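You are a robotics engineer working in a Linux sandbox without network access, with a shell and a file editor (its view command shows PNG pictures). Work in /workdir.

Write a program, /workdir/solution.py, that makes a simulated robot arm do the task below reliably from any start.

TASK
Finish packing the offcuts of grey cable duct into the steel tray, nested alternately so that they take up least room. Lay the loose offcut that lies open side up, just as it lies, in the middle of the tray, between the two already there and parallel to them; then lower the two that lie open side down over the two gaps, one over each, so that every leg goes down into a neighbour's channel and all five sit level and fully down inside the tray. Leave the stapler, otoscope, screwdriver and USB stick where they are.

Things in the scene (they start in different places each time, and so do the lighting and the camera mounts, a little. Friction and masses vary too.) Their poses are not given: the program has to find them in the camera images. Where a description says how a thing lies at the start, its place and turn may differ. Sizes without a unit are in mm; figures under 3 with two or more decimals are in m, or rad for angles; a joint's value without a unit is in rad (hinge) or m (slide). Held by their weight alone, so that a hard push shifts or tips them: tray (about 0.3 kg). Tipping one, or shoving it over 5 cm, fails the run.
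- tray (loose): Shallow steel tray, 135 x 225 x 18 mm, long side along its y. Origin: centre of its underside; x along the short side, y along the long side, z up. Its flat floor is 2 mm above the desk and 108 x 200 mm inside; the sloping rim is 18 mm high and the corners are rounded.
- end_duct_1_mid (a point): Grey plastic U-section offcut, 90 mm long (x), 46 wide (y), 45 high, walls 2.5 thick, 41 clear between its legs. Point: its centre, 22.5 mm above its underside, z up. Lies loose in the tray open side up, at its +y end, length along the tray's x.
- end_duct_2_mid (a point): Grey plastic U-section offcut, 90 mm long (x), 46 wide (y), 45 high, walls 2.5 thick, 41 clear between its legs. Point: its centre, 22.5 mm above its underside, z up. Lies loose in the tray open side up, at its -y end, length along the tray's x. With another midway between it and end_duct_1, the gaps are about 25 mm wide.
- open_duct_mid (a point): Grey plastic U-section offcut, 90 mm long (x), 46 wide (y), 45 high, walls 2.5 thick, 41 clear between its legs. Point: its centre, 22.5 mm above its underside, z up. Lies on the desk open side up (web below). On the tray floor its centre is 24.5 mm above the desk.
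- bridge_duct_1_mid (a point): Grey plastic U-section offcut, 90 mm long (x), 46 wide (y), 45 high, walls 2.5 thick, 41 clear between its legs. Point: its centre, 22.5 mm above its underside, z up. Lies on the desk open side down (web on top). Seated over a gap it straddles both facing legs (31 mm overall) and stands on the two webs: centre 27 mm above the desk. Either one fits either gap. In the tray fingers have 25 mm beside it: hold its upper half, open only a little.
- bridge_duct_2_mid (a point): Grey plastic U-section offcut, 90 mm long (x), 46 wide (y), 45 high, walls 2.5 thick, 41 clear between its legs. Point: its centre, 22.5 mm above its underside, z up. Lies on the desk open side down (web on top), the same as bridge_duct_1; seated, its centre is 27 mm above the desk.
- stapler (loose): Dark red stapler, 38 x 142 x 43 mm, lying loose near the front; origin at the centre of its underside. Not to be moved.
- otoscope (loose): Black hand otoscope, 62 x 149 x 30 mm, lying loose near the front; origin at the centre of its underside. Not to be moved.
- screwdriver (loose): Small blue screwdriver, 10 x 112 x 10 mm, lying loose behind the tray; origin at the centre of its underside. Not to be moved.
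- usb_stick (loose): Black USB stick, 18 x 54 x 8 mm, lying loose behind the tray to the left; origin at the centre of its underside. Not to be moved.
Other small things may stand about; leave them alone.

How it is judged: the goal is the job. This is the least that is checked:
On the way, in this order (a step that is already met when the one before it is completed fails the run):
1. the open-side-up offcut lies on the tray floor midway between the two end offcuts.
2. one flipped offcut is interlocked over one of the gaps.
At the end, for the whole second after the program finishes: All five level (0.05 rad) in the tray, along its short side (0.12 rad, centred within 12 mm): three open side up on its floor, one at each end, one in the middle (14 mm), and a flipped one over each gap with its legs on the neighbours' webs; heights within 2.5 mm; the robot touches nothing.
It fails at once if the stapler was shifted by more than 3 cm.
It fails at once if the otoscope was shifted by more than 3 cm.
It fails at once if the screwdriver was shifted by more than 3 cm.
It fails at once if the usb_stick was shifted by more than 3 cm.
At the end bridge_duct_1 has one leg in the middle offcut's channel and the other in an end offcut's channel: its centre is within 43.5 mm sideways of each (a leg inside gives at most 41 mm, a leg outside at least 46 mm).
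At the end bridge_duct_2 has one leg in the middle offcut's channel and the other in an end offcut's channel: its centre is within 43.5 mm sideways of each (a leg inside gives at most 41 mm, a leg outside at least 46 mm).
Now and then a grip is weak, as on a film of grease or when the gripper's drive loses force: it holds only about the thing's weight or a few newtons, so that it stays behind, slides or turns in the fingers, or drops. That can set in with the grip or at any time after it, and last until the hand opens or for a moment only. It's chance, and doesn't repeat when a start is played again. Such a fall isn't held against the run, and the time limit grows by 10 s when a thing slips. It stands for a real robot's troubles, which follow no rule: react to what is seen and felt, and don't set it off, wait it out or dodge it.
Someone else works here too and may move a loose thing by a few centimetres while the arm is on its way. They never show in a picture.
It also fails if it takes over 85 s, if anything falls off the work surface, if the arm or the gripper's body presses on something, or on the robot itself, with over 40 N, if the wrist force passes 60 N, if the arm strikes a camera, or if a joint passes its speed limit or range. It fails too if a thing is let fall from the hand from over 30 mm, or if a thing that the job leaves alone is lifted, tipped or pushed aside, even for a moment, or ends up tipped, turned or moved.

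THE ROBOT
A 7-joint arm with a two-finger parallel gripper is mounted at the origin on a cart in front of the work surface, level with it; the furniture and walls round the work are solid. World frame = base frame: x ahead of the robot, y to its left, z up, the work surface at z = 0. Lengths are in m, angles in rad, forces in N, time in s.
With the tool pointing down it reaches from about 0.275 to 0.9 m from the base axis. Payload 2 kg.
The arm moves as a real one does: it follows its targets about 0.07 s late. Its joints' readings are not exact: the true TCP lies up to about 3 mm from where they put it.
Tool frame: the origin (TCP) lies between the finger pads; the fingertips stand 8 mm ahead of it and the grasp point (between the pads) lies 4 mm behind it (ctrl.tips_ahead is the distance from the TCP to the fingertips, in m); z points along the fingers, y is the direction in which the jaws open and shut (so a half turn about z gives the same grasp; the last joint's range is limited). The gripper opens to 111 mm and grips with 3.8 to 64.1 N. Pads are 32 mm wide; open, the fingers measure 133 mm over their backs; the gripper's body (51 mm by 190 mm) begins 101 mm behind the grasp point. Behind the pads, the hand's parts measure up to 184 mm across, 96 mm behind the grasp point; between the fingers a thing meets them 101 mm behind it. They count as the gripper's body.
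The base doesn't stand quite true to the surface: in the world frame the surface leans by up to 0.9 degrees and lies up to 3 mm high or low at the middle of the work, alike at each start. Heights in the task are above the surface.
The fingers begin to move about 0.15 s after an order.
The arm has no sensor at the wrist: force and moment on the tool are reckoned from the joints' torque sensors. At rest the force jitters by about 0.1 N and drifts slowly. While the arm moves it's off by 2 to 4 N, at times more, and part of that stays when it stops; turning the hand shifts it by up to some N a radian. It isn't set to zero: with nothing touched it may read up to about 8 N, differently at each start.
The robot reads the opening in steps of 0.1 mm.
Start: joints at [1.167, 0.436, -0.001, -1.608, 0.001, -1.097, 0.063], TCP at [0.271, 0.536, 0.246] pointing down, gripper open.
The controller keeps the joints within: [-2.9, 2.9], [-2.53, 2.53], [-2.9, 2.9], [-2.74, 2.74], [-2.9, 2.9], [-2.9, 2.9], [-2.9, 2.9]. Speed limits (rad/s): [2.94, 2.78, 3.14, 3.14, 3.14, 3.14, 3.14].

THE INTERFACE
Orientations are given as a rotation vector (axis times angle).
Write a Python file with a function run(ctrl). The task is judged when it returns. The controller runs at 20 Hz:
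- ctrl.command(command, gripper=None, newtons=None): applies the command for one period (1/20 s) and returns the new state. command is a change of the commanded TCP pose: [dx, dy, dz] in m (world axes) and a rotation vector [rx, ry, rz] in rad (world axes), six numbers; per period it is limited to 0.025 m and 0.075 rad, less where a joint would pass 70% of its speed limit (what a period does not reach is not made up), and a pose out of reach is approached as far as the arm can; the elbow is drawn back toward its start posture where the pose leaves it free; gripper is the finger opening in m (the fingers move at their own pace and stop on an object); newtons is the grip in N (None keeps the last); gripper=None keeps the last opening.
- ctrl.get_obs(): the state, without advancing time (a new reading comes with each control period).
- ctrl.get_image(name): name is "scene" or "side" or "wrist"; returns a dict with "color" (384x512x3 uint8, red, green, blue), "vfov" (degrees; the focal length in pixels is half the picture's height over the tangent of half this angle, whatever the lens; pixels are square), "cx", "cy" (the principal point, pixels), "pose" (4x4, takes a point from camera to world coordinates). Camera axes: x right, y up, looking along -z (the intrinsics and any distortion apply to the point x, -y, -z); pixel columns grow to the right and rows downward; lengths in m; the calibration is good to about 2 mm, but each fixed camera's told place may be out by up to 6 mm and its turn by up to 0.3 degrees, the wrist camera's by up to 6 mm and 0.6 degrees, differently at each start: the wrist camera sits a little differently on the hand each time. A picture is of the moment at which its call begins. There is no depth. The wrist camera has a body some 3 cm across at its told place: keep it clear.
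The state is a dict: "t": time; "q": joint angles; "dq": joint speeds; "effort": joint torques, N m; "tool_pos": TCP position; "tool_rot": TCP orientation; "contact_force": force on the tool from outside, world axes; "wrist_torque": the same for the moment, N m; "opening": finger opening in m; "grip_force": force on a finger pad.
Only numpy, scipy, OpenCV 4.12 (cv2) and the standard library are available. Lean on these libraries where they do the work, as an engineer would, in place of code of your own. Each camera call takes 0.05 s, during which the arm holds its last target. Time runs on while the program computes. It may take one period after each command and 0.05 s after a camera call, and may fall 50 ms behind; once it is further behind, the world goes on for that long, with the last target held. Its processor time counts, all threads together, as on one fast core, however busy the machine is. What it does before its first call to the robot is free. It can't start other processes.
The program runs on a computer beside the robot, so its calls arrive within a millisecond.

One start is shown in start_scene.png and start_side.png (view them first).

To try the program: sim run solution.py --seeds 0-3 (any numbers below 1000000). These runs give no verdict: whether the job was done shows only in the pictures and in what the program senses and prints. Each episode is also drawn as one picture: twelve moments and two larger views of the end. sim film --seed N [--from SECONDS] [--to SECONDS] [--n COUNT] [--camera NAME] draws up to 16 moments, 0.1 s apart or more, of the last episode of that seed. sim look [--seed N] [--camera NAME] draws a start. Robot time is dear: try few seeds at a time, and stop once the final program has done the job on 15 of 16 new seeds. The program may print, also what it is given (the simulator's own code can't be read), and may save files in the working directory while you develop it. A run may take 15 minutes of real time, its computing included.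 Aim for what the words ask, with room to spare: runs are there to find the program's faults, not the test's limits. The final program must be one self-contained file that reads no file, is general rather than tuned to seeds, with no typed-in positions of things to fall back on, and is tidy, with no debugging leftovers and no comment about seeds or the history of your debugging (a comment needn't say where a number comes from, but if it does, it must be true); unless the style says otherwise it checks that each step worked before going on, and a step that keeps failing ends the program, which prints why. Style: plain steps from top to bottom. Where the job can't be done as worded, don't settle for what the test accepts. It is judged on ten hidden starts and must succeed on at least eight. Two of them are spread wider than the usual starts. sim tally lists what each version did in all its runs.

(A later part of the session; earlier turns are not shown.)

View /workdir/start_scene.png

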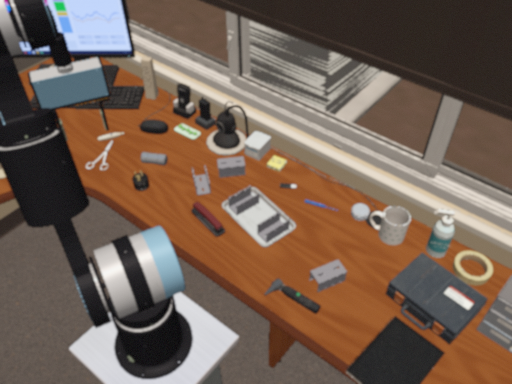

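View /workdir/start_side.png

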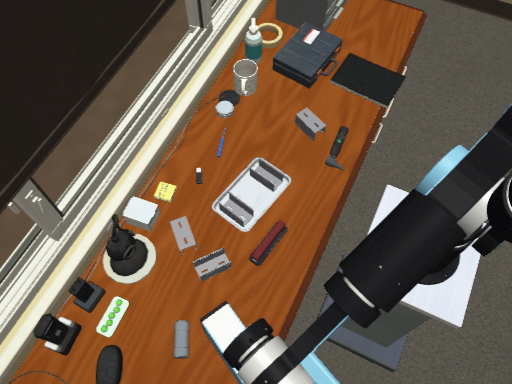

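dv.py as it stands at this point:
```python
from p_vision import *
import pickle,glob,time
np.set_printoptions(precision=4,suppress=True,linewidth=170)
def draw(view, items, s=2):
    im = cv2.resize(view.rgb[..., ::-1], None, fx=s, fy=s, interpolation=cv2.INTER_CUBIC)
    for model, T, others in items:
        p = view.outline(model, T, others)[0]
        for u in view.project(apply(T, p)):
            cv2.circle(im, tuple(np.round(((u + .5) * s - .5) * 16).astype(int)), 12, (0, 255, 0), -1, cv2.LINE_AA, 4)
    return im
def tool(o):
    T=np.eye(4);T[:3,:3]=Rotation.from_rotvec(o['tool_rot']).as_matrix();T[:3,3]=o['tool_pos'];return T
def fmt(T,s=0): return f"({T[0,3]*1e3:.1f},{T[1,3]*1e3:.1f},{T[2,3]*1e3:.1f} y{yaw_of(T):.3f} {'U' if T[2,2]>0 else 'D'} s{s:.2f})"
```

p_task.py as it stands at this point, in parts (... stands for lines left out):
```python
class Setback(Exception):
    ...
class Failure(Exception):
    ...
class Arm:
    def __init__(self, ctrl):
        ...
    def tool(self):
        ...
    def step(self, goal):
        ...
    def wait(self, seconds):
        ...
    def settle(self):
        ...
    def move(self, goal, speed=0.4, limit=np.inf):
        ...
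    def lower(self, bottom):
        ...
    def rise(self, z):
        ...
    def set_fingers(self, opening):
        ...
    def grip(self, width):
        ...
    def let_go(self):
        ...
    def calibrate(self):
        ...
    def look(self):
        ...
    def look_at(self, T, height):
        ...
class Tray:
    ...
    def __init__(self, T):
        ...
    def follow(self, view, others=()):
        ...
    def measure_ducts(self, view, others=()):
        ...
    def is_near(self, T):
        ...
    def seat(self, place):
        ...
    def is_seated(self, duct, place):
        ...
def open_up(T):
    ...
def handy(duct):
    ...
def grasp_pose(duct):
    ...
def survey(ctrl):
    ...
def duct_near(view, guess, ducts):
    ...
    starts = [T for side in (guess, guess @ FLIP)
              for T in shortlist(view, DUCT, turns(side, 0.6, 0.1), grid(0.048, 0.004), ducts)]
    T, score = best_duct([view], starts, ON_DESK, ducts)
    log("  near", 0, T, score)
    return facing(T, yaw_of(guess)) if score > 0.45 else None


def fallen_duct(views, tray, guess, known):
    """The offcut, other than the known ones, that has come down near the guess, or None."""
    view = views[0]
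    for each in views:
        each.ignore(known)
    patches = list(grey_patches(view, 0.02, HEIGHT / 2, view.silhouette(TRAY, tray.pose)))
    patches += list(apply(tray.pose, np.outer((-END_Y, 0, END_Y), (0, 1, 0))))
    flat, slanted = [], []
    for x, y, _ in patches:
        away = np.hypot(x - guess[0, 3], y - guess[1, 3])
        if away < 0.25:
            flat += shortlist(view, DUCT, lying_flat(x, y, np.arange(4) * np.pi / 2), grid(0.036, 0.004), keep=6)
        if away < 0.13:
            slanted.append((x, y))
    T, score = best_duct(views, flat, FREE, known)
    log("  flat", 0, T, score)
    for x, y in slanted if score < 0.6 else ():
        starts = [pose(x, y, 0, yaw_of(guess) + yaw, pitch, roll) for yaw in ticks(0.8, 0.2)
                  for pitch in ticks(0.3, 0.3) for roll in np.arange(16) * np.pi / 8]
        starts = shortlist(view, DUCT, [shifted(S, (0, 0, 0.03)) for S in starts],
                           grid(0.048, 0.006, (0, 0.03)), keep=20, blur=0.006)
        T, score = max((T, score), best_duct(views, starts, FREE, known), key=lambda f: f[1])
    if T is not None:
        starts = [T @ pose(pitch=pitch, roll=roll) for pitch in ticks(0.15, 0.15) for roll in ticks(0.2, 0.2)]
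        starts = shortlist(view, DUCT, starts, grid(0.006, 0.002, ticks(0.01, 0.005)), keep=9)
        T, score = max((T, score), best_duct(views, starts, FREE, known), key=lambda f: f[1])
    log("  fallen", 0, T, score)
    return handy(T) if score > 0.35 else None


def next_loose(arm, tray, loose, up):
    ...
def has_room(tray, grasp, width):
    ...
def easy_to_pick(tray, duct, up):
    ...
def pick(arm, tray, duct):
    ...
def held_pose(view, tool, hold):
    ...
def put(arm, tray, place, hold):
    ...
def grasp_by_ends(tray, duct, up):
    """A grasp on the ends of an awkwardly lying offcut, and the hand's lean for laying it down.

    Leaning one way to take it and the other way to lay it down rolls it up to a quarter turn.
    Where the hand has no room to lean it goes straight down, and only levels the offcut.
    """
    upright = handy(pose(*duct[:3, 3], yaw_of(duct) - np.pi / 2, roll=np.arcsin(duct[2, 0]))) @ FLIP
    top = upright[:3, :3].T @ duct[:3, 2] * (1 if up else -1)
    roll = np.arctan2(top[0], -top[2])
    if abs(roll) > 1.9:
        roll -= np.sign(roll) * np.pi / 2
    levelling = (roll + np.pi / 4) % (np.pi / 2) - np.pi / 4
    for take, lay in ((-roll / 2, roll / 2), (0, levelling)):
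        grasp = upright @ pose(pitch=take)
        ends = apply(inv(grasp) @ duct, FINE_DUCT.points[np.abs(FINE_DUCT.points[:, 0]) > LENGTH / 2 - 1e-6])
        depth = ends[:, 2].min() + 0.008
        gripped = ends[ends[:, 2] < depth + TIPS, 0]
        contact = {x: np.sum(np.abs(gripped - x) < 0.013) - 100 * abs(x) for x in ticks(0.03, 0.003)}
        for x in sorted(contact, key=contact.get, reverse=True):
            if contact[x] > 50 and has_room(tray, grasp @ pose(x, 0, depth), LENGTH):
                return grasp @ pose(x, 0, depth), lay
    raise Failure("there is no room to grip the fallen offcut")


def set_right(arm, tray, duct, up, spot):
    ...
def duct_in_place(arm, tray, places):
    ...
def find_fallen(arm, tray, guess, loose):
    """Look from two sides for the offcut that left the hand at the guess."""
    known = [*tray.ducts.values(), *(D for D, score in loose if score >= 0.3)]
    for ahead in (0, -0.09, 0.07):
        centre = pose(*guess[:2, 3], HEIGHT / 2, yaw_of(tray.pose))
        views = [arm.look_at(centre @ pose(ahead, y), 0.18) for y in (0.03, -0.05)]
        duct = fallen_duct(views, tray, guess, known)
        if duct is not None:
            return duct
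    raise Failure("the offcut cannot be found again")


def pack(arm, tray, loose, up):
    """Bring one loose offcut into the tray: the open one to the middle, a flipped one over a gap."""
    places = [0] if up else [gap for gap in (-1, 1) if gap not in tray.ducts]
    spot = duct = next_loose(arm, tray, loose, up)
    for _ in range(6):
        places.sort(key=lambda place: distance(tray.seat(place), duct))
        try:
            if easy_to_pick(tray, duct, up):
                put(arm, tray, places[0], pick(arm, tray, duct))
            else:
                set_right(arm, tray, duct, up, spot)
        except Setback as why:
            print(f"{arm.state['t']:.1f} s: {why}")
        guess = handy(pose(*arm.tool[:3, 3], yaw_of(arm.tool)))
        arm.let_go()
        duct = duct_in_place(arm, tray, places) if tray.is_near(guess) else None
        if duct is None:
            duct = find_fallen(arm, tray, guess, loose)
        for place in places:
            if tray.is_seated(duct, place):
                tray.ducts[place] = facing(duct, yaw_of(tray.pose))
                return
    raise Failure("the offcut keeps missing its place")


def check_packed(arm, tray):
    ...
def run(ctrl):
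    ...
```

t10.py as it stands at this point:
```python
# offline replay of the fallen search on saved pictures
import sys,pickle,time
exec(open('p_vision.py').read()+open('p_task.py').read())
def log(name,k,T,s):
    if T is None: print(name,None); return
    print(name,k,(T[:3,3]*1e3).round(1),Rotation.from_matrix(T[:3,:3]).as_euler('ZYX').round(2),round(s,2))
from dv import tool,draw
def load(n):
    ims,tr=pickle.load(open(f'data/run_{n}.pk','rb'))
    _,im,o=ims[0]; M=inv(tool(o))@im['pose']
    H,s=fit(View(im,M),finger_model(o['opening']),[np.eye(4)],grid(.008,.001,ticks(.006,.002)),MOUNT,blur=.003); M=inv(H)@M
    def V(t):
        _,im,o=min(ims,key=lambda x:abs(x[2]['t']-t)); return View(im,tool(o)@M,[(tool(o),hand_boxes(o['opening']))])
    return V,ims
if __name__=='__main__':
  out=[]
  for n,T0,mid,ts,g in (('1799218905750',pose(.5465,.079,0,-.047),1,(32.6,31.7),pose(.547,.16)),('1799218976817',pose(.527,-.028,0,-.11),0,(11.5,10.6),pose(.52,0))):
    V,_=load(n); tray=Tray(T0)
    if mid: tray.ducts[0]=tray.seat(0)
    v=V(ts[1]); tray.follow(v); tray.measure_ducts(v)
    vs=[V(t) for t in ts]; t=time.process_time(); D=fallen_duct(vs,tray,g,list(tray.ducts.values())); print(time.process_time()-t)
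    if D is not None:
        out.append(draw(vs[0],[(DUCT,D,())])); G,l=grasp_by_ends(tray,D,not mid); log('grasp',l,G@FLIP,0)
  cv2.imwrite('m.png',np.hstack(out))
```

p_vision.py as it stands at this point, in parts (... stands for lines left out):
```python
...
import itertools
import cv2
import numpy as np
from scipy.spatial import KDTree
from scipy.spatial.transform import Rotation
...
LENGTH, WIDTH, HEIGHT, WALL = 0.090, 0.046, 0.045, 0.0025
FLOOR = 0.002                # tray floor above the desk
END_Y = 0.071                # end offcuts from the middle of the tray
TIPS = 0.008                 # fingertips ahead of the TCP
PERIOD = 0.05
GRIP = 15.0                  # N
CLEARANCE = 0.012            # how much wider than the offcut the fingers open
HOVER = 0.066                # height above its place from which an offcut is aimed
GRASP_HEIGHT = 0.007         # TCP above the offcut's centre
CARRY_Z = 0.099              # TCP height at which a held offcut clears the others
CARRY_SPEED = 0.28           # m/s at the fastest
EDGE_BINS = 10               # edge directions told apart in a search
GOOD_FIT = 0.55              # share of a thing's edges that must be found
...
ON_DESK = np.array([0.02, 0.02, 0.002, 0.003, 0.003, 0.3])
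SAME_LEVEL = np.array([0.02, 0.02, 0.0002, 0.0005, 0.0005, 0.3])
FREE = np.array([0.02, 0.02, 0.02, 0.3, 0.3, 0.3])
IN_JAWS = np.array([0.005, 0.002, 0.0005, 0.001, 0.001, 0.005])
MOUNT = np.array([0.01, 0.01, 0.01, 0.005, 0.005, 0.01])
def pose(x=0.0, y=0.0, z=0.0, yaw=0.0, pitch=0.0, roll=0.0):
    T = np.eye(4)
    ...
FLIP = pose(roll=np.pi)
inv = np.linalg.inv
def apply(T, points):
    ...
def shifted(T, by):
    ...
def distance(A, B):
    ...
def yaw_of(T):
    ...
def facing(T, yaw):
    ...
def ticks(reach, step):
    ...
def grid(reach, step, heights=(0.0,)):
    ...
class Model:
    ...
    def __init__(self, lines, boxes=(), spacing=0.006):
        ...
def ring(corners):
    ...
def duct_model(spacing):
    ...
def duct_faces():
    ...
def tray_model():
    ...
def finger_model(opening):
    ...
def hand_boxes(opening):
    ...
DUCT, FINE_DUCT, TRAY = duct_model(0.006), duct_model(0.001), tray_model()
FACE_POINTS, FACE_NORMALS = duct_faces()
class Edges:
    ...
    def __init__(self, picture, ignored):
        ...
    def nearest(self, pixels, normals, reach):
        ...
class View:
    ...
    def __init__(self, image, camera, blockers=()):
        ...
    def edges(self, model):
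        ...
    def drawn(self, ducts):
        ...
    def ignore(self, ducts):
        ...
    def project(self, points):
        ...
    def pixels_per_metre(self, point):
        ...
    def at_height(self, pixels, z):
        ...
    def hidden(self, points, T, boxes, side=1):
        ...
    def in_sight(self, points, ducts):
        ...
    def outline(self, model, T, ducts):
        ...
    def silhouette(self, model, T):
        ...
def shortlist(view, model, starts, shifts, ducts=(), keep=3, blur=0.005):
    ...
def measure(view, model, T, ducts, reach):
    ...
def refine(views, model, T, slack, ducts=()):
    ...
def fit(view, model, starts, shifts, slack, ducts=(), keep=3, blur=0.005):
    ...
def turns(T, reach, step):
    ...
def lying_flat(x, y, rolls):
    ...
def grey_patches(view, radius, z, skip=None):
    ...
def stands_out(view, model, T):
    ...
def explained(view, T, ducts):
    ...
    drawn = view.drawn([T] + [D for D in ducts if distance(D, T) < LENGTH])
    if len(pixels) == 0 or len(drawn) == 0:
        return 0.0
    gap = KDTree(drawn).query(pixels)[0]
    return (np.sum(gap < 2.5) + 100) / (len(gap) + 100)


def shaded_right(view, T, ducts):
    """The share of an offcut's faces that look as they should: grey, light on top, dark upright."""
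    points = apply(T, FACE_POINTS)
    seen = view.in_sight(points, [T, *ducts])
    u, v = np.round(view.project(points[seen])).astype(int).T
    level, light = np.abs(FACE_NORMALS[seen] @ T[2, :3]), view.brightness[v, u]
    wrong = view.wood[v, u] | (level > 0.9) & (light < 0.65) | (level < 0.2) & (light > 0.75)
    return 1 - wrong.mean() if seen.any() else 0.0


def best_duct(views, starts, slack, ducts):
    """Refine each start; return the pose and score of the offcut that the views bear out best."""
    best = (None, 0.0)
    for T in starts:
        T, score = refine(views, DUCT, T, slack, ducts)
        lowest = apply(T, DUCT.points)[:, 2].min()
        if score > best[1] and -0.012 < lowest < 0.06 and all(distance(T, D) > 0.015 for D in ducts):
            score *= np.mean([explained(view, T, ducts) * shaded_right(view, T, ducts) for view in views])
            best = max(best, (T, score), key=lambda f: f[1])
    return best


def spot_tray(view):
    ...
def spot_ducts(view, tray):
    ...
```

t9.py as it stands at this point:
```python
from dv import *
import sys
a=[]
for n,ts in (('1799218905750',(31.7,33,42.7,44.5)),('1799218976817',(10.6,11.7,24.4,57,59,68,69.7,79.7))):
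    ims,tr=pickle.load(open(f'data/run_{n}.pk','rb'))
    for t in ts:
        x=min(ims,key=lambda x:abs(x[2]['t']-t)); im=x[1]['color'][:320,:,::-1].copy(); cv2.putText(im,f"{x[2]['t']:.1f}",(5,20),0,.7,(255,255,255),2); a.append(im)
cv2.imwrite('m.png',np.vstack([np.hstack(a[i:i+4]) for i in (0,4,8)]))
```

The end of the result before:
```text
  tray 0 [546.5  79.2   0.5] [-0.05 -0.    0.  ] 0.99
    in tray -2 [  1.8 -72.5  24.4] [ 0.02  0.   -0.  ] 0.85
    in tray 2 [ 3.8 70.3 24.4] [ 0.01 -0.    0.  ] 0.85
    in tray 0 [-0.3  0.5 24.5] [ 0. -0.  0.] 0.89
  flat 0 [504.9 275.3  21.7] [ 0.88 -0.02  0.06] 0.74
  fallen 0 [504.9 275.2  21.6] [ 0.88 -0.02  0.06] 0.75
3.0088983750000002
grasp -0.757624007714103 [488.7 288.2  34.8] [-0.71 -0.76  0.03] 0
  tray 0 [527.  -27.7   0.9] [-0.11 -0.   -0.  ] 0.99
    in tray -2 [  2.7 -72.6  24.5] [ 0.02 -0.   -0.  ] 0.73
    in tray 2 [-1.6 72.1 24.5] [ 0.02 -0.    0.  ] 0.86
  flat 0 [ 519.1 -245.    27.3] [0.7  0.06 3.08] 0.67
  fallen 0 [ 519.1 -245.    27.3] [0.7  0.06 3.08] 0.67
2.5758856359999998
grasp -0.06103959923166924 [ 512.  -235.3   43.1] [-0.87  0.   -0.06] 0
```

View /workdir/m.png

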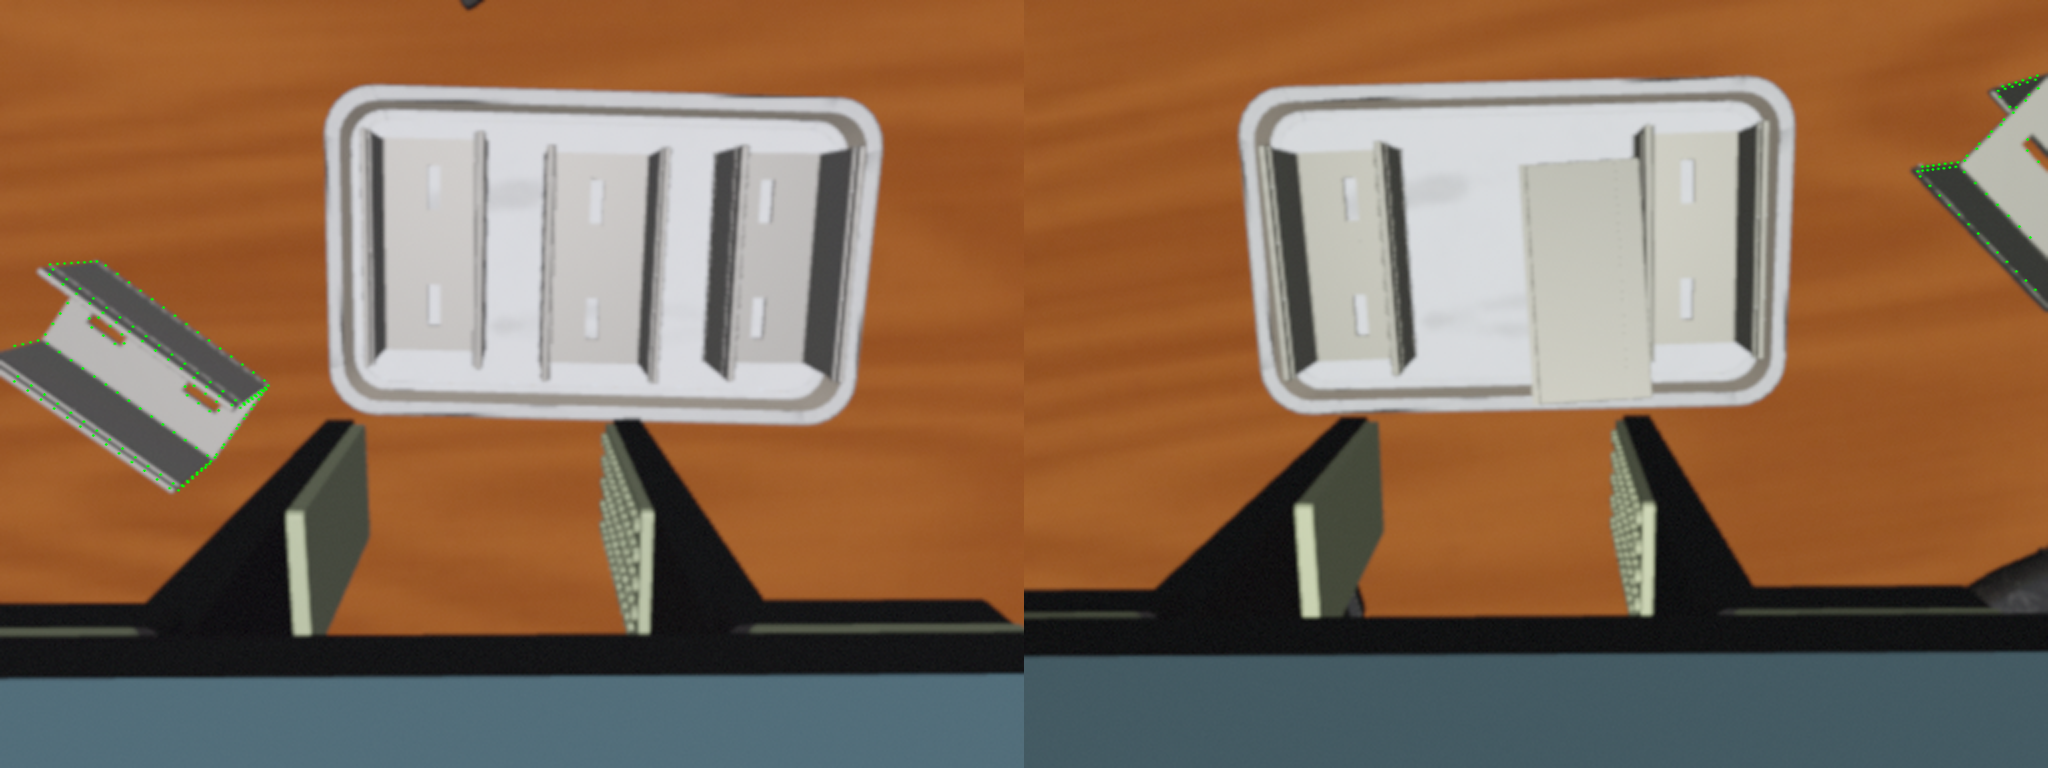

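```bash
cd /workdir; python3 - <<'E'
s=open('/workdir/p_task.py').read()
def rep(a,b):
    global s
    assert a in s, a
    s=s.replace(a,b)
rep('''def fallen_duct(views, tray, guess, known):
    """The offcut, other than the known ones, that has come down near the guess, or None."""
    view = views[0]
''','''def fallen_duct(views, tray, guess, loose):
    """The offcut that has come down near the guess, or None; not a packed or still loose one."""
    view, known = views[0], list(tray.ducts.values())
''')
rep('''    flat, slanted = [], []
    for x, y, _ in patches:
        away = np.hypot(x - guess[0, 3], y - guess[1, 3])
        if away < 0.25:
            flat += shortlist(view, DUCT, lying_flat(x, y, np.arange(4) * np.pi / 2), grid(0.036, 0.004), keep=6)
        if away < 0.13:
            slanted.append((x, y))
    T, score = best_duct(views, flat, FREE, known)
    log("  flat", 0, T, score)
    for x, y in slanted if score < 0.6 else ():
        starts = [pose(x, y, 0, yaw_of(guess) + yaw, pitch, roll) for yaw in ticks(0.8, 0.2)
                  for pitch in ticks(0.3, 0.3) for roll in np.arange(16) * np.pi / 8]
        starts = shortlist(view, DUCT, [shifted(S, (0, 0, 0.03)) for S in starts],
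                           grid(0.048, 0.006, (0, 0.03)), keep=20, blur=0.006)
        T, score = max((T, score), best_duct(views, starts, FREE, known), key=lambda f: f[1])
    if T is not None:
        starts = [T @ pose(pitch=pitch, roll=roll) for pitch in ticks(0.15, 0.15) for roll in ticks(0.2, 0.2)]
        starts = shortlist(view, DUCT, starts, grid(0.006, 0.002, ticks(0.01, 0.005)), keep=9)
        T, score = max((T, score), best_duct(views, starts, FREE, known), key=lambda f: f[1])
''','''    patches = [pose(*point) for point in patches]

    def search(starts, shifts, keep):
        starts = [T for T in shortlist(view, DUCT, starts, shifts, keep=keep, blur=0.006)
                  if all(distance(T, D) > 0.04 for D, score in loose if score >= 0.3)]
        return best_duct(views, starts, FREE, known)

    fits = [search(lying_flat(*P[:2, 3], np.arange(4) * np.pi / 2), grid(0.036, 0.006), 6)
            for P in patches if distance(P, guess) < 0.25]
    T, score = max(fits, key=lambda f: f[1], default=(None, 0.0))
    log("  flat", 0, T, score)
    if score < 0.6:
        slants = [pose(0, 0, 0.03, yaw_of(guess) + yaw, pitch, roll) for yaw in ticks(0.8, 0.2)
                  for pitch in ticks(0.3, 0.3) for roll in np.arange(16) * np.pi / 8]
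        fits += [search([shifted(S, (*P[:2, 3], 0)) for S in slants], grid(0.048, 0.006, (0, 0.03)), 20)
                 for P in patches if distance(P, guess) < 0.13]
        T, score = max(fits, key=lambda f: f[1], default=(None, 0.0))
    if T is None:
        return None
    nearby = [T @ pose(pitch=pitch, roll=roll) for pitch in ticks(0.15, 0.15) for roll in ticks(0.2, 0.2)]
    T, score = max((T, score), search(nearby, grid(0.006, 0.002, ticks(0.01, 0.005)), 9), key=lambda f: f[1])
''')
rep('''    known = [*tray.ducts.values(), *(D for D, score in loose if score >= 0.3)]
    for ahead in (0, -0.09, 0.07):
        centre = pose(*guess[:2, 3], HEIGHT / 2, yaw_of(tray.pose))
''','''    centre = pose(*guess[:2, 3], HEIGHT / 2, yaw_of(tray.pose))
    for ahead in (0, -0.09, 0.07):
''')
rep("fallen_duct(views, tray, guess, known)\n        if","fallen_duct(views, tray, guess, loose)\n        if")
rep("guess = handy(pose(*arm.tool[:3, 3], yaw_of(arm.tool)))","guess = pose(*arm.tool[:2, 3], HEIGHT / 2, yaw_of(arm.tool))")
rep('''    if abs(roll) > 1.9:
        roll -= np.sign(roll) * np.pi / 2
    levelling = (roll + np.pi / 4) % (np.pi / 2) - np.pi / 4
    for take, lay in ((-roll / 2, roll / 2), (0, levelling)):
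''','''    levelling = (roll + np.pi / 4) % (np.pi / 2) - np.pi / 4
    rolls = [roll] if abs(roll) < 1.9 else [levelling + s * np.sign(roll) * np.pi / 2 for s in (1, -1)]
    for take, lay in [(-r / 2, r / 2) for r in rolls if abs(r) < 1.9] + [(0, levelling)]:
''')
open('/workdir/p_task.py','w').write(s)
s=open('t10.py').read()
rep("list(tray.ducts.values())); print","[(pose(.517,-.245,.0225),.8)]); print")
open('t10.py','w').write(s)
E
OMP_NUM_THREADS=1 python3 t10.py
(cat p_vision.py p_task.py p_dev.py; echo "WHICH=(1,); RANGE=(.08,.2)"; cat p_sab.py) > devs.py; sim run devs.py --seeds 8-11 > out.txt; grep -v "^    [0-9.]*    \|  tray" out.txt
```

```text
  tray 0 [546.5  79.2   0.5] [-0.05 -0.    0.  ] 0.99
    in tray -2 [  1.8 -72.5  24.4] [ 0.02  0.   -0.  ] 0.85
    in tray 2 [ 3.8 70.3 24.4] [ 0.01 -0.    0.  ] 0.85
    in tray 0 [-0.3  0.5 24.5] [ 0. -0.  0.] 0.89
  flat 0 [505.  275.3  21.7] [ 0.88 -0.02  0.06] 0.74
  fallen 0 [504.8 275.2  21.5] [ 0.88 -0.02  0.06] 0.75
2.819982187
grasp -0.7577703845431929 [488.7 288.2  34.7] [-0.71 -0.76  0.03] 0
  tray 0 [527.  -27.7   0.9] [-0.11 -0.   -0.  ] 0.99
    in tray -2 [  2.7 -72.6  24.5] [ 0.02 -0.   -0.  ] 0.73
    in tray 2 [-1.6 72.1 24.5] [ 0.02 -0.    0.  ] 0.86
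  flat 0 [512.7 -52.1  27.7] [-0.05  0.06 -1.54] 0.57
  fallen 0 [514.7 -53.2  31.1] [-0.07 -0.05 -1.47] 0.67
10.570301867000001
grasp 0.7329009183425147 [514.4 -41.8  52.8] [ 1.46  0.73 -0.07] 0
seed 8: ran (16.32 s, 1.27 s of it while the program computed)
  peaks (forces smoothed over 0.04 s; joint_speed as a share of its limit): {'wrist_N': 1.14, 'joint_speed': 0.36}; upsets: ['open_duct was moved 16 mm at 2.2 s']
  printed:
    3.1  near 0 (425.2,292.6,24.9) ypr 0.820 0.000 0.000 U s0.43
    4.2  near 0 (499.7,222.8,24.4) ypr 0.296 -0.000 0.000 D s0.94
    6.7  near 0 (433.4,-236.3,26.0) ypr -1.274 0.000 0.000 D s0.95
    9.4  near 0 (685.9,-300.0,22.8) ypr 0.088 0.000 -0.000 D s0.05
    10.9  near 0 (580.5,-483.2,23.3) ypr -0.141 -0.000 -0.001 D s0.28
    15.0  near 0 (364.0,441.2,21.9) ypr 1.821 0.000 0.000 U s0.01
    stopped: no loose offcut lies open side up
    data/run_1799219320992.pk
seed 9: ran (16.45 s, 1.3 s of it while the program computed)
  peaks (forces smoothed over 0.04 s; joint_speed as a share of its limit): {'wrist_N': 1.27, 'joint_speed': 0.35}; upsets: ['open_duct was moved 22 mm at 2.8 s']
  printed:
    4.0  near 0 (593.3,220.6,24.6) ypr 1.690 -0.000 0.003 U s0.39
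    5.4  near 0 (483.5,363.0,23.7) ypr 1.859 -0.000 0.000 D s0.97
    8.3  near 0 (421.2,-189.7,25.7) ypr 1.007 -0.000 0.000 D s0.96
    10.4  near 0 (507.5,-623.6,22.7) ypr -0.154 -0.000 0.002 D s0.19
    12.2  near 0 (688.5,-301.7,22.6) ypr 0.860 -0.000 0.000 D s0.03
    15.2  near 0 (293.4,-239.1,22.3) ypr -1.559 -0.000 -0.000 D s0.06
    stopped: no loose offcut lies open side up
    data/run_1799219321476.pk
seed 10: ran (19.22 s, 1.57 s of it while the program computed)
  peaks (forces smoothed over 0.04 s; joint_speed as a share of its limit): {'wrist_N': 1.21, 'joint_speed': 0.51}
  printed:
    5.9  near 0 (393.7,-303.2,25.8) ypr -0.812 0.000 0.004 U s0.41
    8.8  near 0 (534.7,212.5,24.4) ypr -1.291 -0.000 0.000 D s0.95
    9.9  near 0 (601.2,277.7,24.2) ypr -0.981 -0.000 0.000 D s0.95
    11.5  near 0 (476.5,501.5,22.3) ypr -1.063 -0.000 0.000 D s0.06
    15.9  near 0 (703.8,-292.4,21.1) ypr -1.789 -0.000 0.000 D s0.11
    17.9  near 0 (556.1,-628.5,23.0) ypr -0.144 -0.000 -0.001 U s0.14
    stopped: no loose offcut lies open side up
    data/run_1799219323508.pk
seed 11: stopped at 85.00 s: out of time (85.0 s, 8.5 s of it while the program computed)
  peaks (forces smoothed over 0.04 s; joint_speed as a share of its limit): {'wrist_N': 30.22, 'joint_speed': 0.73}
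  printed:
    3.6  near 0 (499.6,164.8,24.6) ypr -0.359 -0.000 -0.002 U s0.49
    4.7  near 0 (499.7,164.2,23.9) ypr -0.359 -0.000 -0.000 U s0.48
    10.9  down 0 (0.1,0.1,1.7) ypr 0.000 -0.001 -0.000 U s0.00
    13.0  check 0 (-0.4,0.9,24.5) ypr -0.006 -0.000 0.000 U s0.44
    15.6  flat 0 (534.3,-42.9,26.2) ypr -0.199 -0.006 0.044 U s0.49
    18.9  fallen 0 (534.5,-42.1,22.7) ypr -0.199 0.004 0.008 U s0.54
    20.9  near 0 (531.5,274.4,24.4) ypr 0.764 -0.000 0.000 D s0.95
    21.9  near 0 (532.1,274.2,24.3) ypr 0.764 -0.000 0.000 D s0.90
    DROP 25.4 0.099
    25.7 s: the offcut slipped out of the fingers
    27.8  check 0 (-5.3,31.6,27.0) ypr 0.028 -0.000 0.000 D s0.49
    30.6  flat 0 (536.7,-11.4,27.2) ypr -0.172 -0.049 -1.562 U s0.61
    30.7  fallen 0 (536.7,-11.5,27.1) ypr -0.171 -0.050 -1.563 U s0.61
    46.1  flat 0 (529.4,276.2,22.2) ypr 0.016 0.020 -1.493 U s0.92
    46.2  fallen 0 (529.4,276.2,22.2) ypr 0.016 0.020 -1.493 U s0.92
    66.0  flat 0 (543.6,385.6,23.0) ypr 0.112 0.004 -1.559 U s0.94
    66.1  fallen 0 (543.6,385.5,23.0) ypr 0.112 0.005 -1.560 U s0.94
    data/run_1799219501413.pk
seed 8 drawn, picture: /workdir/pics/film_17_8.png
seed 9 drawn, picture: /workdir/pics/film_17_9.png
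seed 10 drawn, picture: /workdir/pics/film_17_10.png
seed 11 drawn, picture: /workdir/pics/film_17_11.png
4 run
```

```bash
cd /workdir; python3 - <<'E'
s=open('/workdir/p_vision.py').read()
a=s.index('def shaded_right'); b=s.index('def best_duct')
s=s[:a]+'''def shaded_right(view, T, ducts):
    """The share of an offcut's faces that look as they should: grey, light on top, dark upright."""
    points, normals = apply(T, FACE_POINTS), FACE_NORMALS @ T[:3, :3].T
    rays = view.eye - points
    face_on = np.abs((rays * normals).sum(1)) / np.linalg.norm(rays, axis=1)
    seen = view.in_sight(points, [T, *ducts]) & (face_on > 0.2)
    if not seen.any():
        return 0.0
    u, v = np.round(view.project(points[seen])).astype(int).T
    level, light = np.abs(normals[seen, 2]), view.brightness[v, u]
    wrong = view.wood[v, u] | (level > 0.9) & (light < 0.6) | (level < 0.2) & (light > 0.75)
    return 1 - np.average(wrong, weights=face_on[seen])


'''+s[b:]
open('/workdir/p_vision.py','w').write(s)
E
cat > t11.py <<'E'
from t10 import *
for n,t,g in (('1799219320992',3.1,pose(.425,.2926,.0225,.82)),('1799219321476',4,pose(.593,.22,.0225,1.69)),('1799219323508',5.9,pose(.3937,-.303,.0225,-.81)),('1799219501413',4.7,pose(.5,.164,.0225,-.36))):
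    V,ims=load(n); v=V(t); D=duct_near(v,g,[]); print(refine([v],DUCT,D,ON_DESK)[1],explained(v,D,[]),shaded_right(v,D,[]))
a=[]
for x in ims:
    if x[2]['t']>27: im=x[1]['color'][:320,:,::-1].copy(); cv2.putText(im,f"{x[2]['t']:.1f}",(5,20),0,.7,(255,255,255),2); a.append(im)
print(len(a)); a+=[a[0]*0]*9
cv2.imwrite('m.png',np.vstack([np.hstack(a[i:i+3]) for i in (0,3,6)]))
E
OMP_NUM_THREADS=1 python3 t11.py; sim film --seed 11 --from 31 --to 66 --n 16 --camera side
```

View /workdir/m.png

```bash
cd /workdir; ls -t pics | head -3; python3 - <<'E'
from dv import *
ims,tr=pickle.load(open('data/run_1799219501413.pk','rb'))
for c,g,o in tr[::8]:
    if 30<o['t']<66: print(round(o['t'],1),(o['tool_pos']*1e3).round(0),Rotation.from_matrix((tool(o)@FLIP)[:3,:3]).as_euler('ZYX').round(2),round(o['opening']*1e3,1),round(o['grip_force']),o['contact_force'].round(0),o['q'].round(1))
E
```

```text
  near 0 [425.2 292.6  24.9] [0.82 0.   0.  ] 0.77
0.9050340637565502 0.8532663316582915 1.0
  near 0 [593.3 220.6  24.6] [ 1.69 -0.    0.  ] 0.77
0.9341204444187825 0.8323412698412699 1.0
  near 0 [ 393.8 -303.1   25.8] [-0.81  0.    0.  ] 0.83
0.9257797208198815 0.9144602851323829 1.0
  near 0 [499.7 164.2  23.6] [-0.36  0.    0.  ] 0.8
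0.9126970245625902 0.8745733788395904 1.0
9
picture: /workdir/pics/part_2_11.png
```

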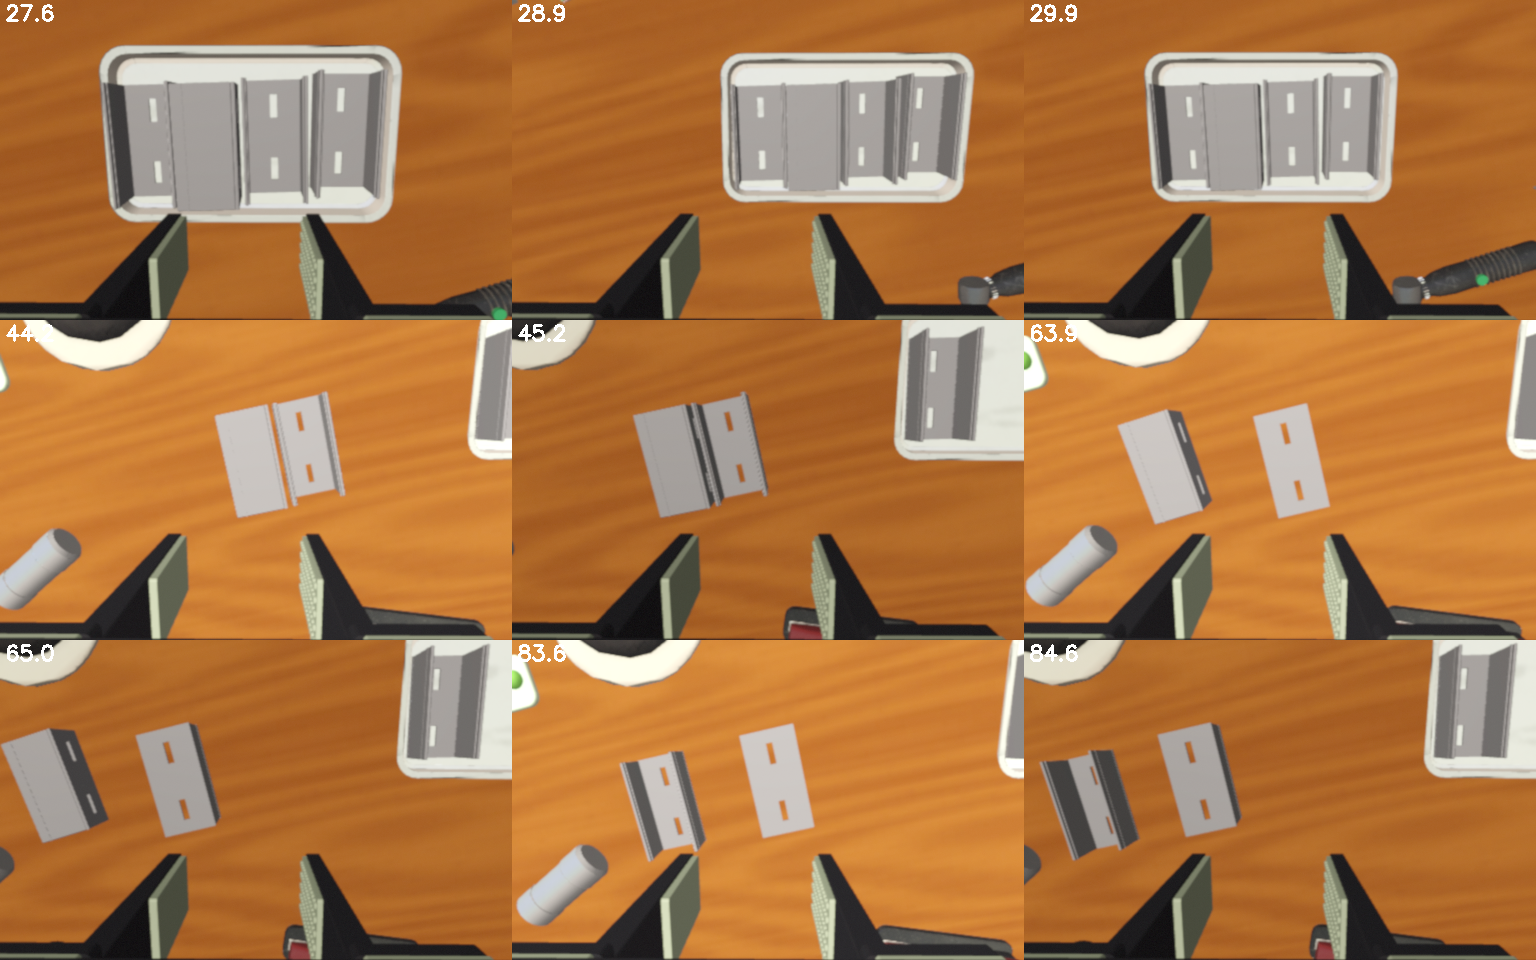

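```text
part_2_11.png
film_17_11.png
film_17_10.png
30.8 [488. -39. 203.] [-0.19 -0.   -0.  ] 58.0 0 [-5.  3. -1.] [ 0.1  0.3 -0.1 -1.9  0.1 -0.9  0.1]
31.2 [491. -39. 197.] [-0.1 -0.  -0. ] 101.9 0 [-5.  3. -1.] [ 0.1  0.3 -0.1 -1.9  0.  -0.9  0.1]
31.6 [500. -40. 167.] [ 0.26 -0.   -0.02] 102.0 0 [-4.  2. -1.] [ 0.   0.4 -0.  -1.9 -0.  -0.8 -0.3]
32.0 [514. -40. 123.] [ 0.79 -0.   -0.03] 102.0 0 [-4.  2. -2.] [-0.   0.4  0.1 -2.  -0.1 -0.7 -0.7]
32.4 [525. -41.  87.] [ 1.22 -0.   -0.05] 102.0 0 [-3.  1. -2.] [-0.1  0.5  0.1 -2.  -0.1 -0.6 -1.1]
32.8 [529. -41.  73.] [ 1.39 -0.   -0.05] 102.0 0 [-2.  2. -1.] [-0.1  0.5  0.2 -2.  -0.2 -0.6 -1.2]
33.2 [530. -40.  73.] [ 1.4  -0.   -0.05] 102.0 0 [-2.  2. -1.] [-0.1  0.5  0.1 -2.  -0.1 -0.6 -1.3]
33.6 [530. -41.  72.] [ 1.4  -0.   -0.05] 102.0 0 [-2.  2. -1.] [-0.1  0.5  0.1 -2.  -0.1 -0.6 -1.3]
34.0 [530. -41.  66.] [ 1.4  -0.   -0.05] 102.0 0 [-2.  1. -1.] [-0.1  0.5  0.1 -2.  -0.1 -0.5 -1.3]
34.4 [530. -41.  57.] [ 1.4  -0.   -0.05] 102.0 0 [-3.  2. -1.] [-0.   0.5  0.1 -2.  -0.1 -0.5 -1.3]
34.8 [531. -41.  48.] [ 1.4  -0.   -0.05] 102.0 0 [-2.  2. -1.] [-0.   0.6  0.  -2.  -0.1 -0.5 -1.3]
35.2 [531. -41.  43.] [ 1.4  -0.   -0.05] 102.0 0 [-2.  3. -1.] [-0.   0.6  0.  -2.  -0.  -0.5 -1.4]
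35.6 [531. -41.  43.] [ 1.4  -0.   -0.05] 102.0 0 [-2.  3. -1.] [-0.   0.6  0.  -2.  -0.  -0.5 -1.4]
36.0 [529. -41.  48.] [ 1.4   0.   -0.04] 89.8 15 [-2.  2. -5.] [-0.   0.6  0.  -2.  -0.  -0.5 -1.4]
36.4 [533. -41. 109.] [ 1.4  -0.   -0.06] 89.8 15 [-3.  2. -3.] [ 0.   0.5 -0.  -2.  -0.  -0.6 -1.4]
36.8 [530. -34. 108.] [ 1.4   0.   -0.05] 89.8 15 [-2. -0. -5.] [ 0.   0.5 -0.  -2.  -0.  -0.7 -1.4]
37.2 [531.  27. 111.] [ 1.44  0.   -0.04] 89.8 15 [-2.  1. -3.] [ 0.1  0.5 -0.  -2.  -0.  -0.7 -1.3]
37.6 [531. 134. 114.] [ 1.5   0.   -0.02] 89.8 15 [-1.  2. -3.] [ 0.3  0.5  0.  -1.9 -0.  -0.7 -1.2]
38.0 [531. 220. 116.] [ 1.56  0.01 -0.01] 89.8 15 [-2.  2. -4.] [ 0.4  0.5  0.  -1.8 -0.  -0.8 -1.1]
38.4 [532. 245. 116.] [ 1.57  0.01 -0.  ] 89.8 15 [-2.  2. -4.] [ 0.5  0.6  0.  -1.8 -0.  -0.8 -1. ]
38.8 [532. 244. 115.] [ 1.57  0.01 -0.  ] 89.8 15 [-2.  2. -3.] [ 0.5  0.6  0.  -1.8 -0.  -0.8 -1. ]
39.2 [530. 244.  65.] [1.57 0.01 0.01] 89.8 15 [-2.  2. -5.] [ 0.5  0.6  0.  -1.8 -0.  -0.7 -1.1]
39.6 [533. 245.  56.] [ 1.57  0.01 -0.  ] 89.8 15 [-2.  2. -3.] [ 0.5  0.6  0.  -1.8 -0.  -0.7 -1.1]
40.0 [532. 245.  47.] [ 1.57  0.01 -0.  ] 89.8 15 [-2.  2. -3.] [ 0.5  0.7  0.  -1.8 -0.  -0.7 -1.1]
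40.4 [532. 245.  43.] [ 1.57  0.01 -0.  ] 89.8 15 [-2.  2. -3.] [ 0.5  0.7  0.  -1.8 -0.  -0.7 -1.1]
40.8 [532. 245.  41.] [ 1.57  0.01 -0.  ] 95.8 0 [-2.  2. -1.] [ 0.5  0.7 -0.  -1.8 -0.  -0.7 -1.1]
41.2 [530. 244.  44.] [1.57 0.01 0.  ] 102.0 0 [-2.  2. -4.] [ 0.5  0.7 -0.  -1.8 -0.  -0.7 -1.1]
41.6 [533. 246.  80.] [ 1.57  0.   -0.01] 102.0 0 [-2.  2. -2.] [ 0.5  0.6 -0.  -1.8 -0.  -0.7 -1.1]
42.0 [529. 246.  81.] [1.49 0.01 0.  ] 58.2 0 [-2.  2. -3.] [ 0.5  0.6 -0.  -1.8  0.  -0.7 -1. ]
42.4 [522. 253. 105.] [1.16 0.01 0.  ] 58.0 0 [-2.  1. -2.] [ 0.6  0.6 -0.1 -1.8  0.1 -0.8 -0.7]
42.8 [511. 265. 142.] [ 0.64  0.01 -0.  ] 58.0 0 [-3.  1. -3.] [ 0.7  0.6 -0.2 -1.7  0.2 -0.9 -0.2]
43.2 [500. 276. 178.] [ 0.14  0.   -0.  ] 58.0 0 [-5.  1. -3.] [ 0.8  0.5 -0.3 -1.7  0.2 -1.   0.3]
43.6 [494. 282. 199.] [-0.15  0.   -0.  ] 58.0 0 [-5.  3. -3.] [ 0.8  0.5 -0.4 -1.7  0.2 -1.   0.5]
44.0 [493. 283. 203.] [-0.19  0.   -0.  ] 58.0 0 [-5.  4. -2.] [ 0.8  0.5 -0.3 -1.7  0.2 -1.   0.6]
44.5 [492. 276. 202.] [-0.19 -0.   -0.  ] 58.0 0 [-5.  5. -2.] [ 0.8  0.5 -0.3 -1.7  0.2 -1.   0.6]
44.9 [479. 207. 204.] [-0.2 -0.   0. ] 58.0 0 [-5.  2. -2.] [ 0.7  0.4 -0.3 -1.8  0.1 -0.9  0.5]
46.2 [478. 204. 203.] [-0.19 -0.   -0.  ] 58.0 0 [-5.  3. -4.] [ 0.7  0.4 -0.3 -1.8  0.1 -0.9  0.6]
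46.6 [480. 205. 199.] [-0.15 -0.02  0.  ] 101.5 0 [-4.  2. -2.] [ 0.7  0.4 -0.2 -1.8  0.1 -0.9  0.5]
47.0 [487. 210. 180.] [ 0.09 -0.13  0.  ] 102.0 0 [-5.  2. -1.] [ 0.7  0.4 -0.2 -1.9  0.  -0.7  0.4]
47.5 [497. 221. 145.] [ 0.53 -0.33  0.01] 102.0 0 [-6.  1. -2.] [ 0.5  0.3 -0.  -2.1  0.1 -0.3 -0.1]
47.9 [512. 225. 114.] [ 0.93 -0.52  0.02] 102.0 0 [-4.  0. -3.] [-0.3  0.4  0.8 -2.3  0.3 -0.1 -0.9]
48.2 [523. 229.  78.] [ 1.28 -0.7   0.06] 102.0 0 [-3. -1. -4.] [-0.7  0.7  1.1 -2.3  0.2 -0.2 -1.3]
48.6 [528. 236.  65.] [ 1.45 -0.78  0.06] 102.0 0 [-2. -1. -4.] [-0.7  0.8  1.1 -2.2  0.2 -0.4 -1.5]
49.0 [528. 236.  64.] [ 1.47 -0.78  0.07] 102.0 0 [-2. -1. -4.] [-0.7  0.8  1.1 -2.1  0.2 -0.4 -1.6]
49.5 [528. 236.  64.] [ 1.47 -0.78  0.07] 102.0 0 [-2. -1. -4.] [-0.7  0.8  1.  -2.1  0.3 -0.4 -1.6]
49.9 [532. 237.  58.] [ 1.56 -0.83  0.03] 102.0 0 [-2. -1. -5.] [-0.7  0.8  1.  -2.1  0.3 -0.5 -1.8]
50.2 [531. 237.  59.] [ 1.57 -0.82  0.03] 102.0 0 [-2. -1. -5.] [-0.7  0.8  1.  -2.1  0.4 -0.5 -1.8]
50.6 [531. 239.  57.] [ 1.56 -0.82  0.03] 102.0 0 [-2. -1. -5.] [-0.6  0.8  0.9 -2.1  0.4 -0.5 -1.9]
51.0 [531. 245.  52.] [ 1.57 -0.82  0.03] 102.0 0 [-2. -2. -5.] [-0.6  0.8  0.9 -2.   0.5 -0.5 -1.9]
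51.5 [530. 252.  45.] [ 1.56 -0.82  0.03] 102.0 0 [-2. -2. -5.] [-0.6  0.8  0.8 -2.   0.5 -0.5 -2. ]
51.9 [531. 257.  40.] [ 1.56 -0.82  0.03] 102.0 0 [-3. -2. -5.] [-0.5  0.8  0.8 -2.   0.6 -0.5 -2. ]
52.2 [530. 259.  38.] [ 1.56 -0.83  0.03] 102.0 0 [-2. -2. -5.] [-0.5  0.8  0.8 -2.   0.6 -0.5 -2. ]
52.6 [530. 259.  38.] [ 1.56 -0.82  0.03] 89.9 15 [-2. -1. -6.] [-0.5  0.8  0.7 -2.   0.7 -0.5 -2.1]
53.0 [530. 259.  78.] [ 1.57 -0.82  0.03] 89.9 15 [-2. -1. -7.] [-0.5  0.7  0.7 -2.   0.7 -0.6 -2.1]
53.5 [530. 259. 104.] [ 1.56 -0.82  0.03] 89.9 15 [-2. -2. -6.] [-0.4  0.7  0.7 -2.   0.7 -0.7 -2.1]
53.9 [530. 259. 104.] [ 1.54 -0.81  0.03] 89.9 15 [-3. -1. -7.] [-0.4  0.6  0.6 -2.   0.8 -0.7 -2.1]
54.2 [530. 258. 105.] [ 1.42 -0.75  0.03] 89.9 15 [-2. -1. -7.] [-0.3  0.6  0.6 -2.   0.9 -0.6 -2. ]
54.6 [531. 257. 106.] [ 1.18 -0.63  0.03] 89.9 15 [-3. -1. -6.] [-0.2  0.5  0.5 -2.1  0.9 -0.4 -1.8]
55.0 [530. 257. 111.] [ 0.83 -0.45  0.02] 89.9 15 [-4. -0. -6.] [ 0.3  0.4  0.  -2.1  0.7 -0.3 -1.1]
55.5 [527. 263. 110.] [ 0.41 -0.22  0.02] 89.9 15 [-5.  2. -4.] [ 0.8  0.6 -0.4 -1.9  0.5 -0.6 -0.3]
55.9 [529. 261. 112.] [-0.07  0.03  0.02] 89.9 15 [-5.  4. -4.] [ 0.8  0.7 -0.5 -1.6  0.5 -0.9  0.2]
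56.2 [531. 259. 114.] [-0.54  0.28  0.02] 89.9 15 [-3.  4. -3.] [ 0.6  0.8 -0.4 -1.5  0.6 -1.2  0.5]
56.6 [531. 258. 114.] [-0.96  0.5   0.01] 89.9 15 [-2.  3. -2.] [ 0.4  0.8 -0.3 -1.5  0.7 -1.2  0.7]
57.0 [531. 257. 116.] [-1.27  0.67  0.01] 89.9 15 [-3.  2. -3.] [ 0.3  0.7 -0.2 -1.7  0.9 -1.1  0.8]
57.5 [531. 257. 117.] [-1.47  0.77  0.01] 89.9 15 [-4.  3. -3.] [ 0.1  0.7 -0.1 -1.8  1.1 -1.   0.8]
57.9 [531. 257. 116.] [-1.55  0.81  0.01] 89.9 15 [-3.  3. -4.] [ 0.1  0.7 -0.1 -1.9  1.1 -1.   0.8]
58.2 [532. 257. 117.] [-1.56  0.82  0.01] 89.9 15 [-3.  3. -4.] [ 0.   0.7 -0.  -1.9  1.1 -1.   0.8]
58.6 [532. 257. 110.] [-1.55  0.82  0.02] 89.9 15 [-3.  2. -1.] [ 0.   0.7  0.  -1.9  1.1 -0.9  0.8]
59.0 [530. 257.  62.] [-1.57  0.82 -0.  ] 89.9 15 [-4.  1. -3.] [-0.   0.7  0.1 -1.9  1.1 -0.9  0.7]
59.5 [532. 257.  52.] [-1.56  0.82  0.01] 89.9 15 [-3.  2. -3.] [-0.1  0.8  0.1 -1.9  1.1 -0.8  0.7]
59.9 [532. 257.  46.] [-1.56  0.82  0.01] 89.9 15 [-3.  2. -3.] [-0.1  0.8  0.1 -1.9  1.1 -0.8  0.7]
60.2 [531. 257.  42.] [-1.56  0.82  0.01] 89.9 15 [-3.  2. -3.] [-0.1  0.8  0.2 -1.9  1.1 -0.8  0.7]
60.6 [532. 257.  39.] [-1.56  0.82  0.01] 89.9 15 [-3.  1.  4.] [-0.1  0.8  0.2 -1.9  1.1 -0.8  0.7]
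61.0 [531. 257.  39.] [-1.56  0.82  0.01] 102.0 0 [-3.  2. -2.] [-0.1  0.8  0.2 -1.9  1.1 -0.8  0.7]
61.5 [533. 230.  65.] [-1.56  0.82  0.02] 102.0 0 [-4.  2. -1.] [-0.2  0.7  0.2 -1.9  1.  -0.8  0.7]
61.9 [529. 233.  65.] [-1.53  0.8   0.  ] 59.5 0 [-3.  3. -1.] [-0.1  0.7  0.2 -1.9  1.  -0.8  0.8]
62.2 [523. 244.  91.] [-1.27  0.65  0.01] 58.0 0 [-2.  1. -3.] [ 0.   0.7  0.2 -1.8  0.7 -0.9  0.9]
62.6 [511. 267. 136.] [-0.83  0.38  0.  ] 58.0 0 [-2.  3. -3.] [ 0.2  0.6  0.1 -1.7  0.3 -1.1  1. ]
63.0 [498. 288. 179.] [-0.41  0.13  0.  ] 58.0 0 [-4.  3. -3.] [ 0.4  0.5  0.1 -1.7  0.1 -1.   0.9]
63.5 [493. 295. 201.] [-0.21  0.01  0.  ] 58.0 0 [-5.  4. -2.] [ 0.5  0.4  0.1 -1.8 -0.  -1.   0.9]
63.9 [493. 294. 202.] [-0.19 -0.    0.  ] 58.0 0 [-5.  4. -2.] [ 0.5  0.4  0.1 -1.8 -0.1 -1.   0.8]
64.3 [488. 274. 201.] [-0.18 -0.    0.  ] 58.0 0 [-4.  5. -2.] [ 0.5  0.4  0.1 -1.8 -0.  -1.   0.8]
64.7 [478. 216. 203.] [-0.19 -0.    0.  ] 58.0 0 [-5.  4. -2.] [ 0.5  0.3  0.  -1.9 -0.  -0.9  0.7]
```

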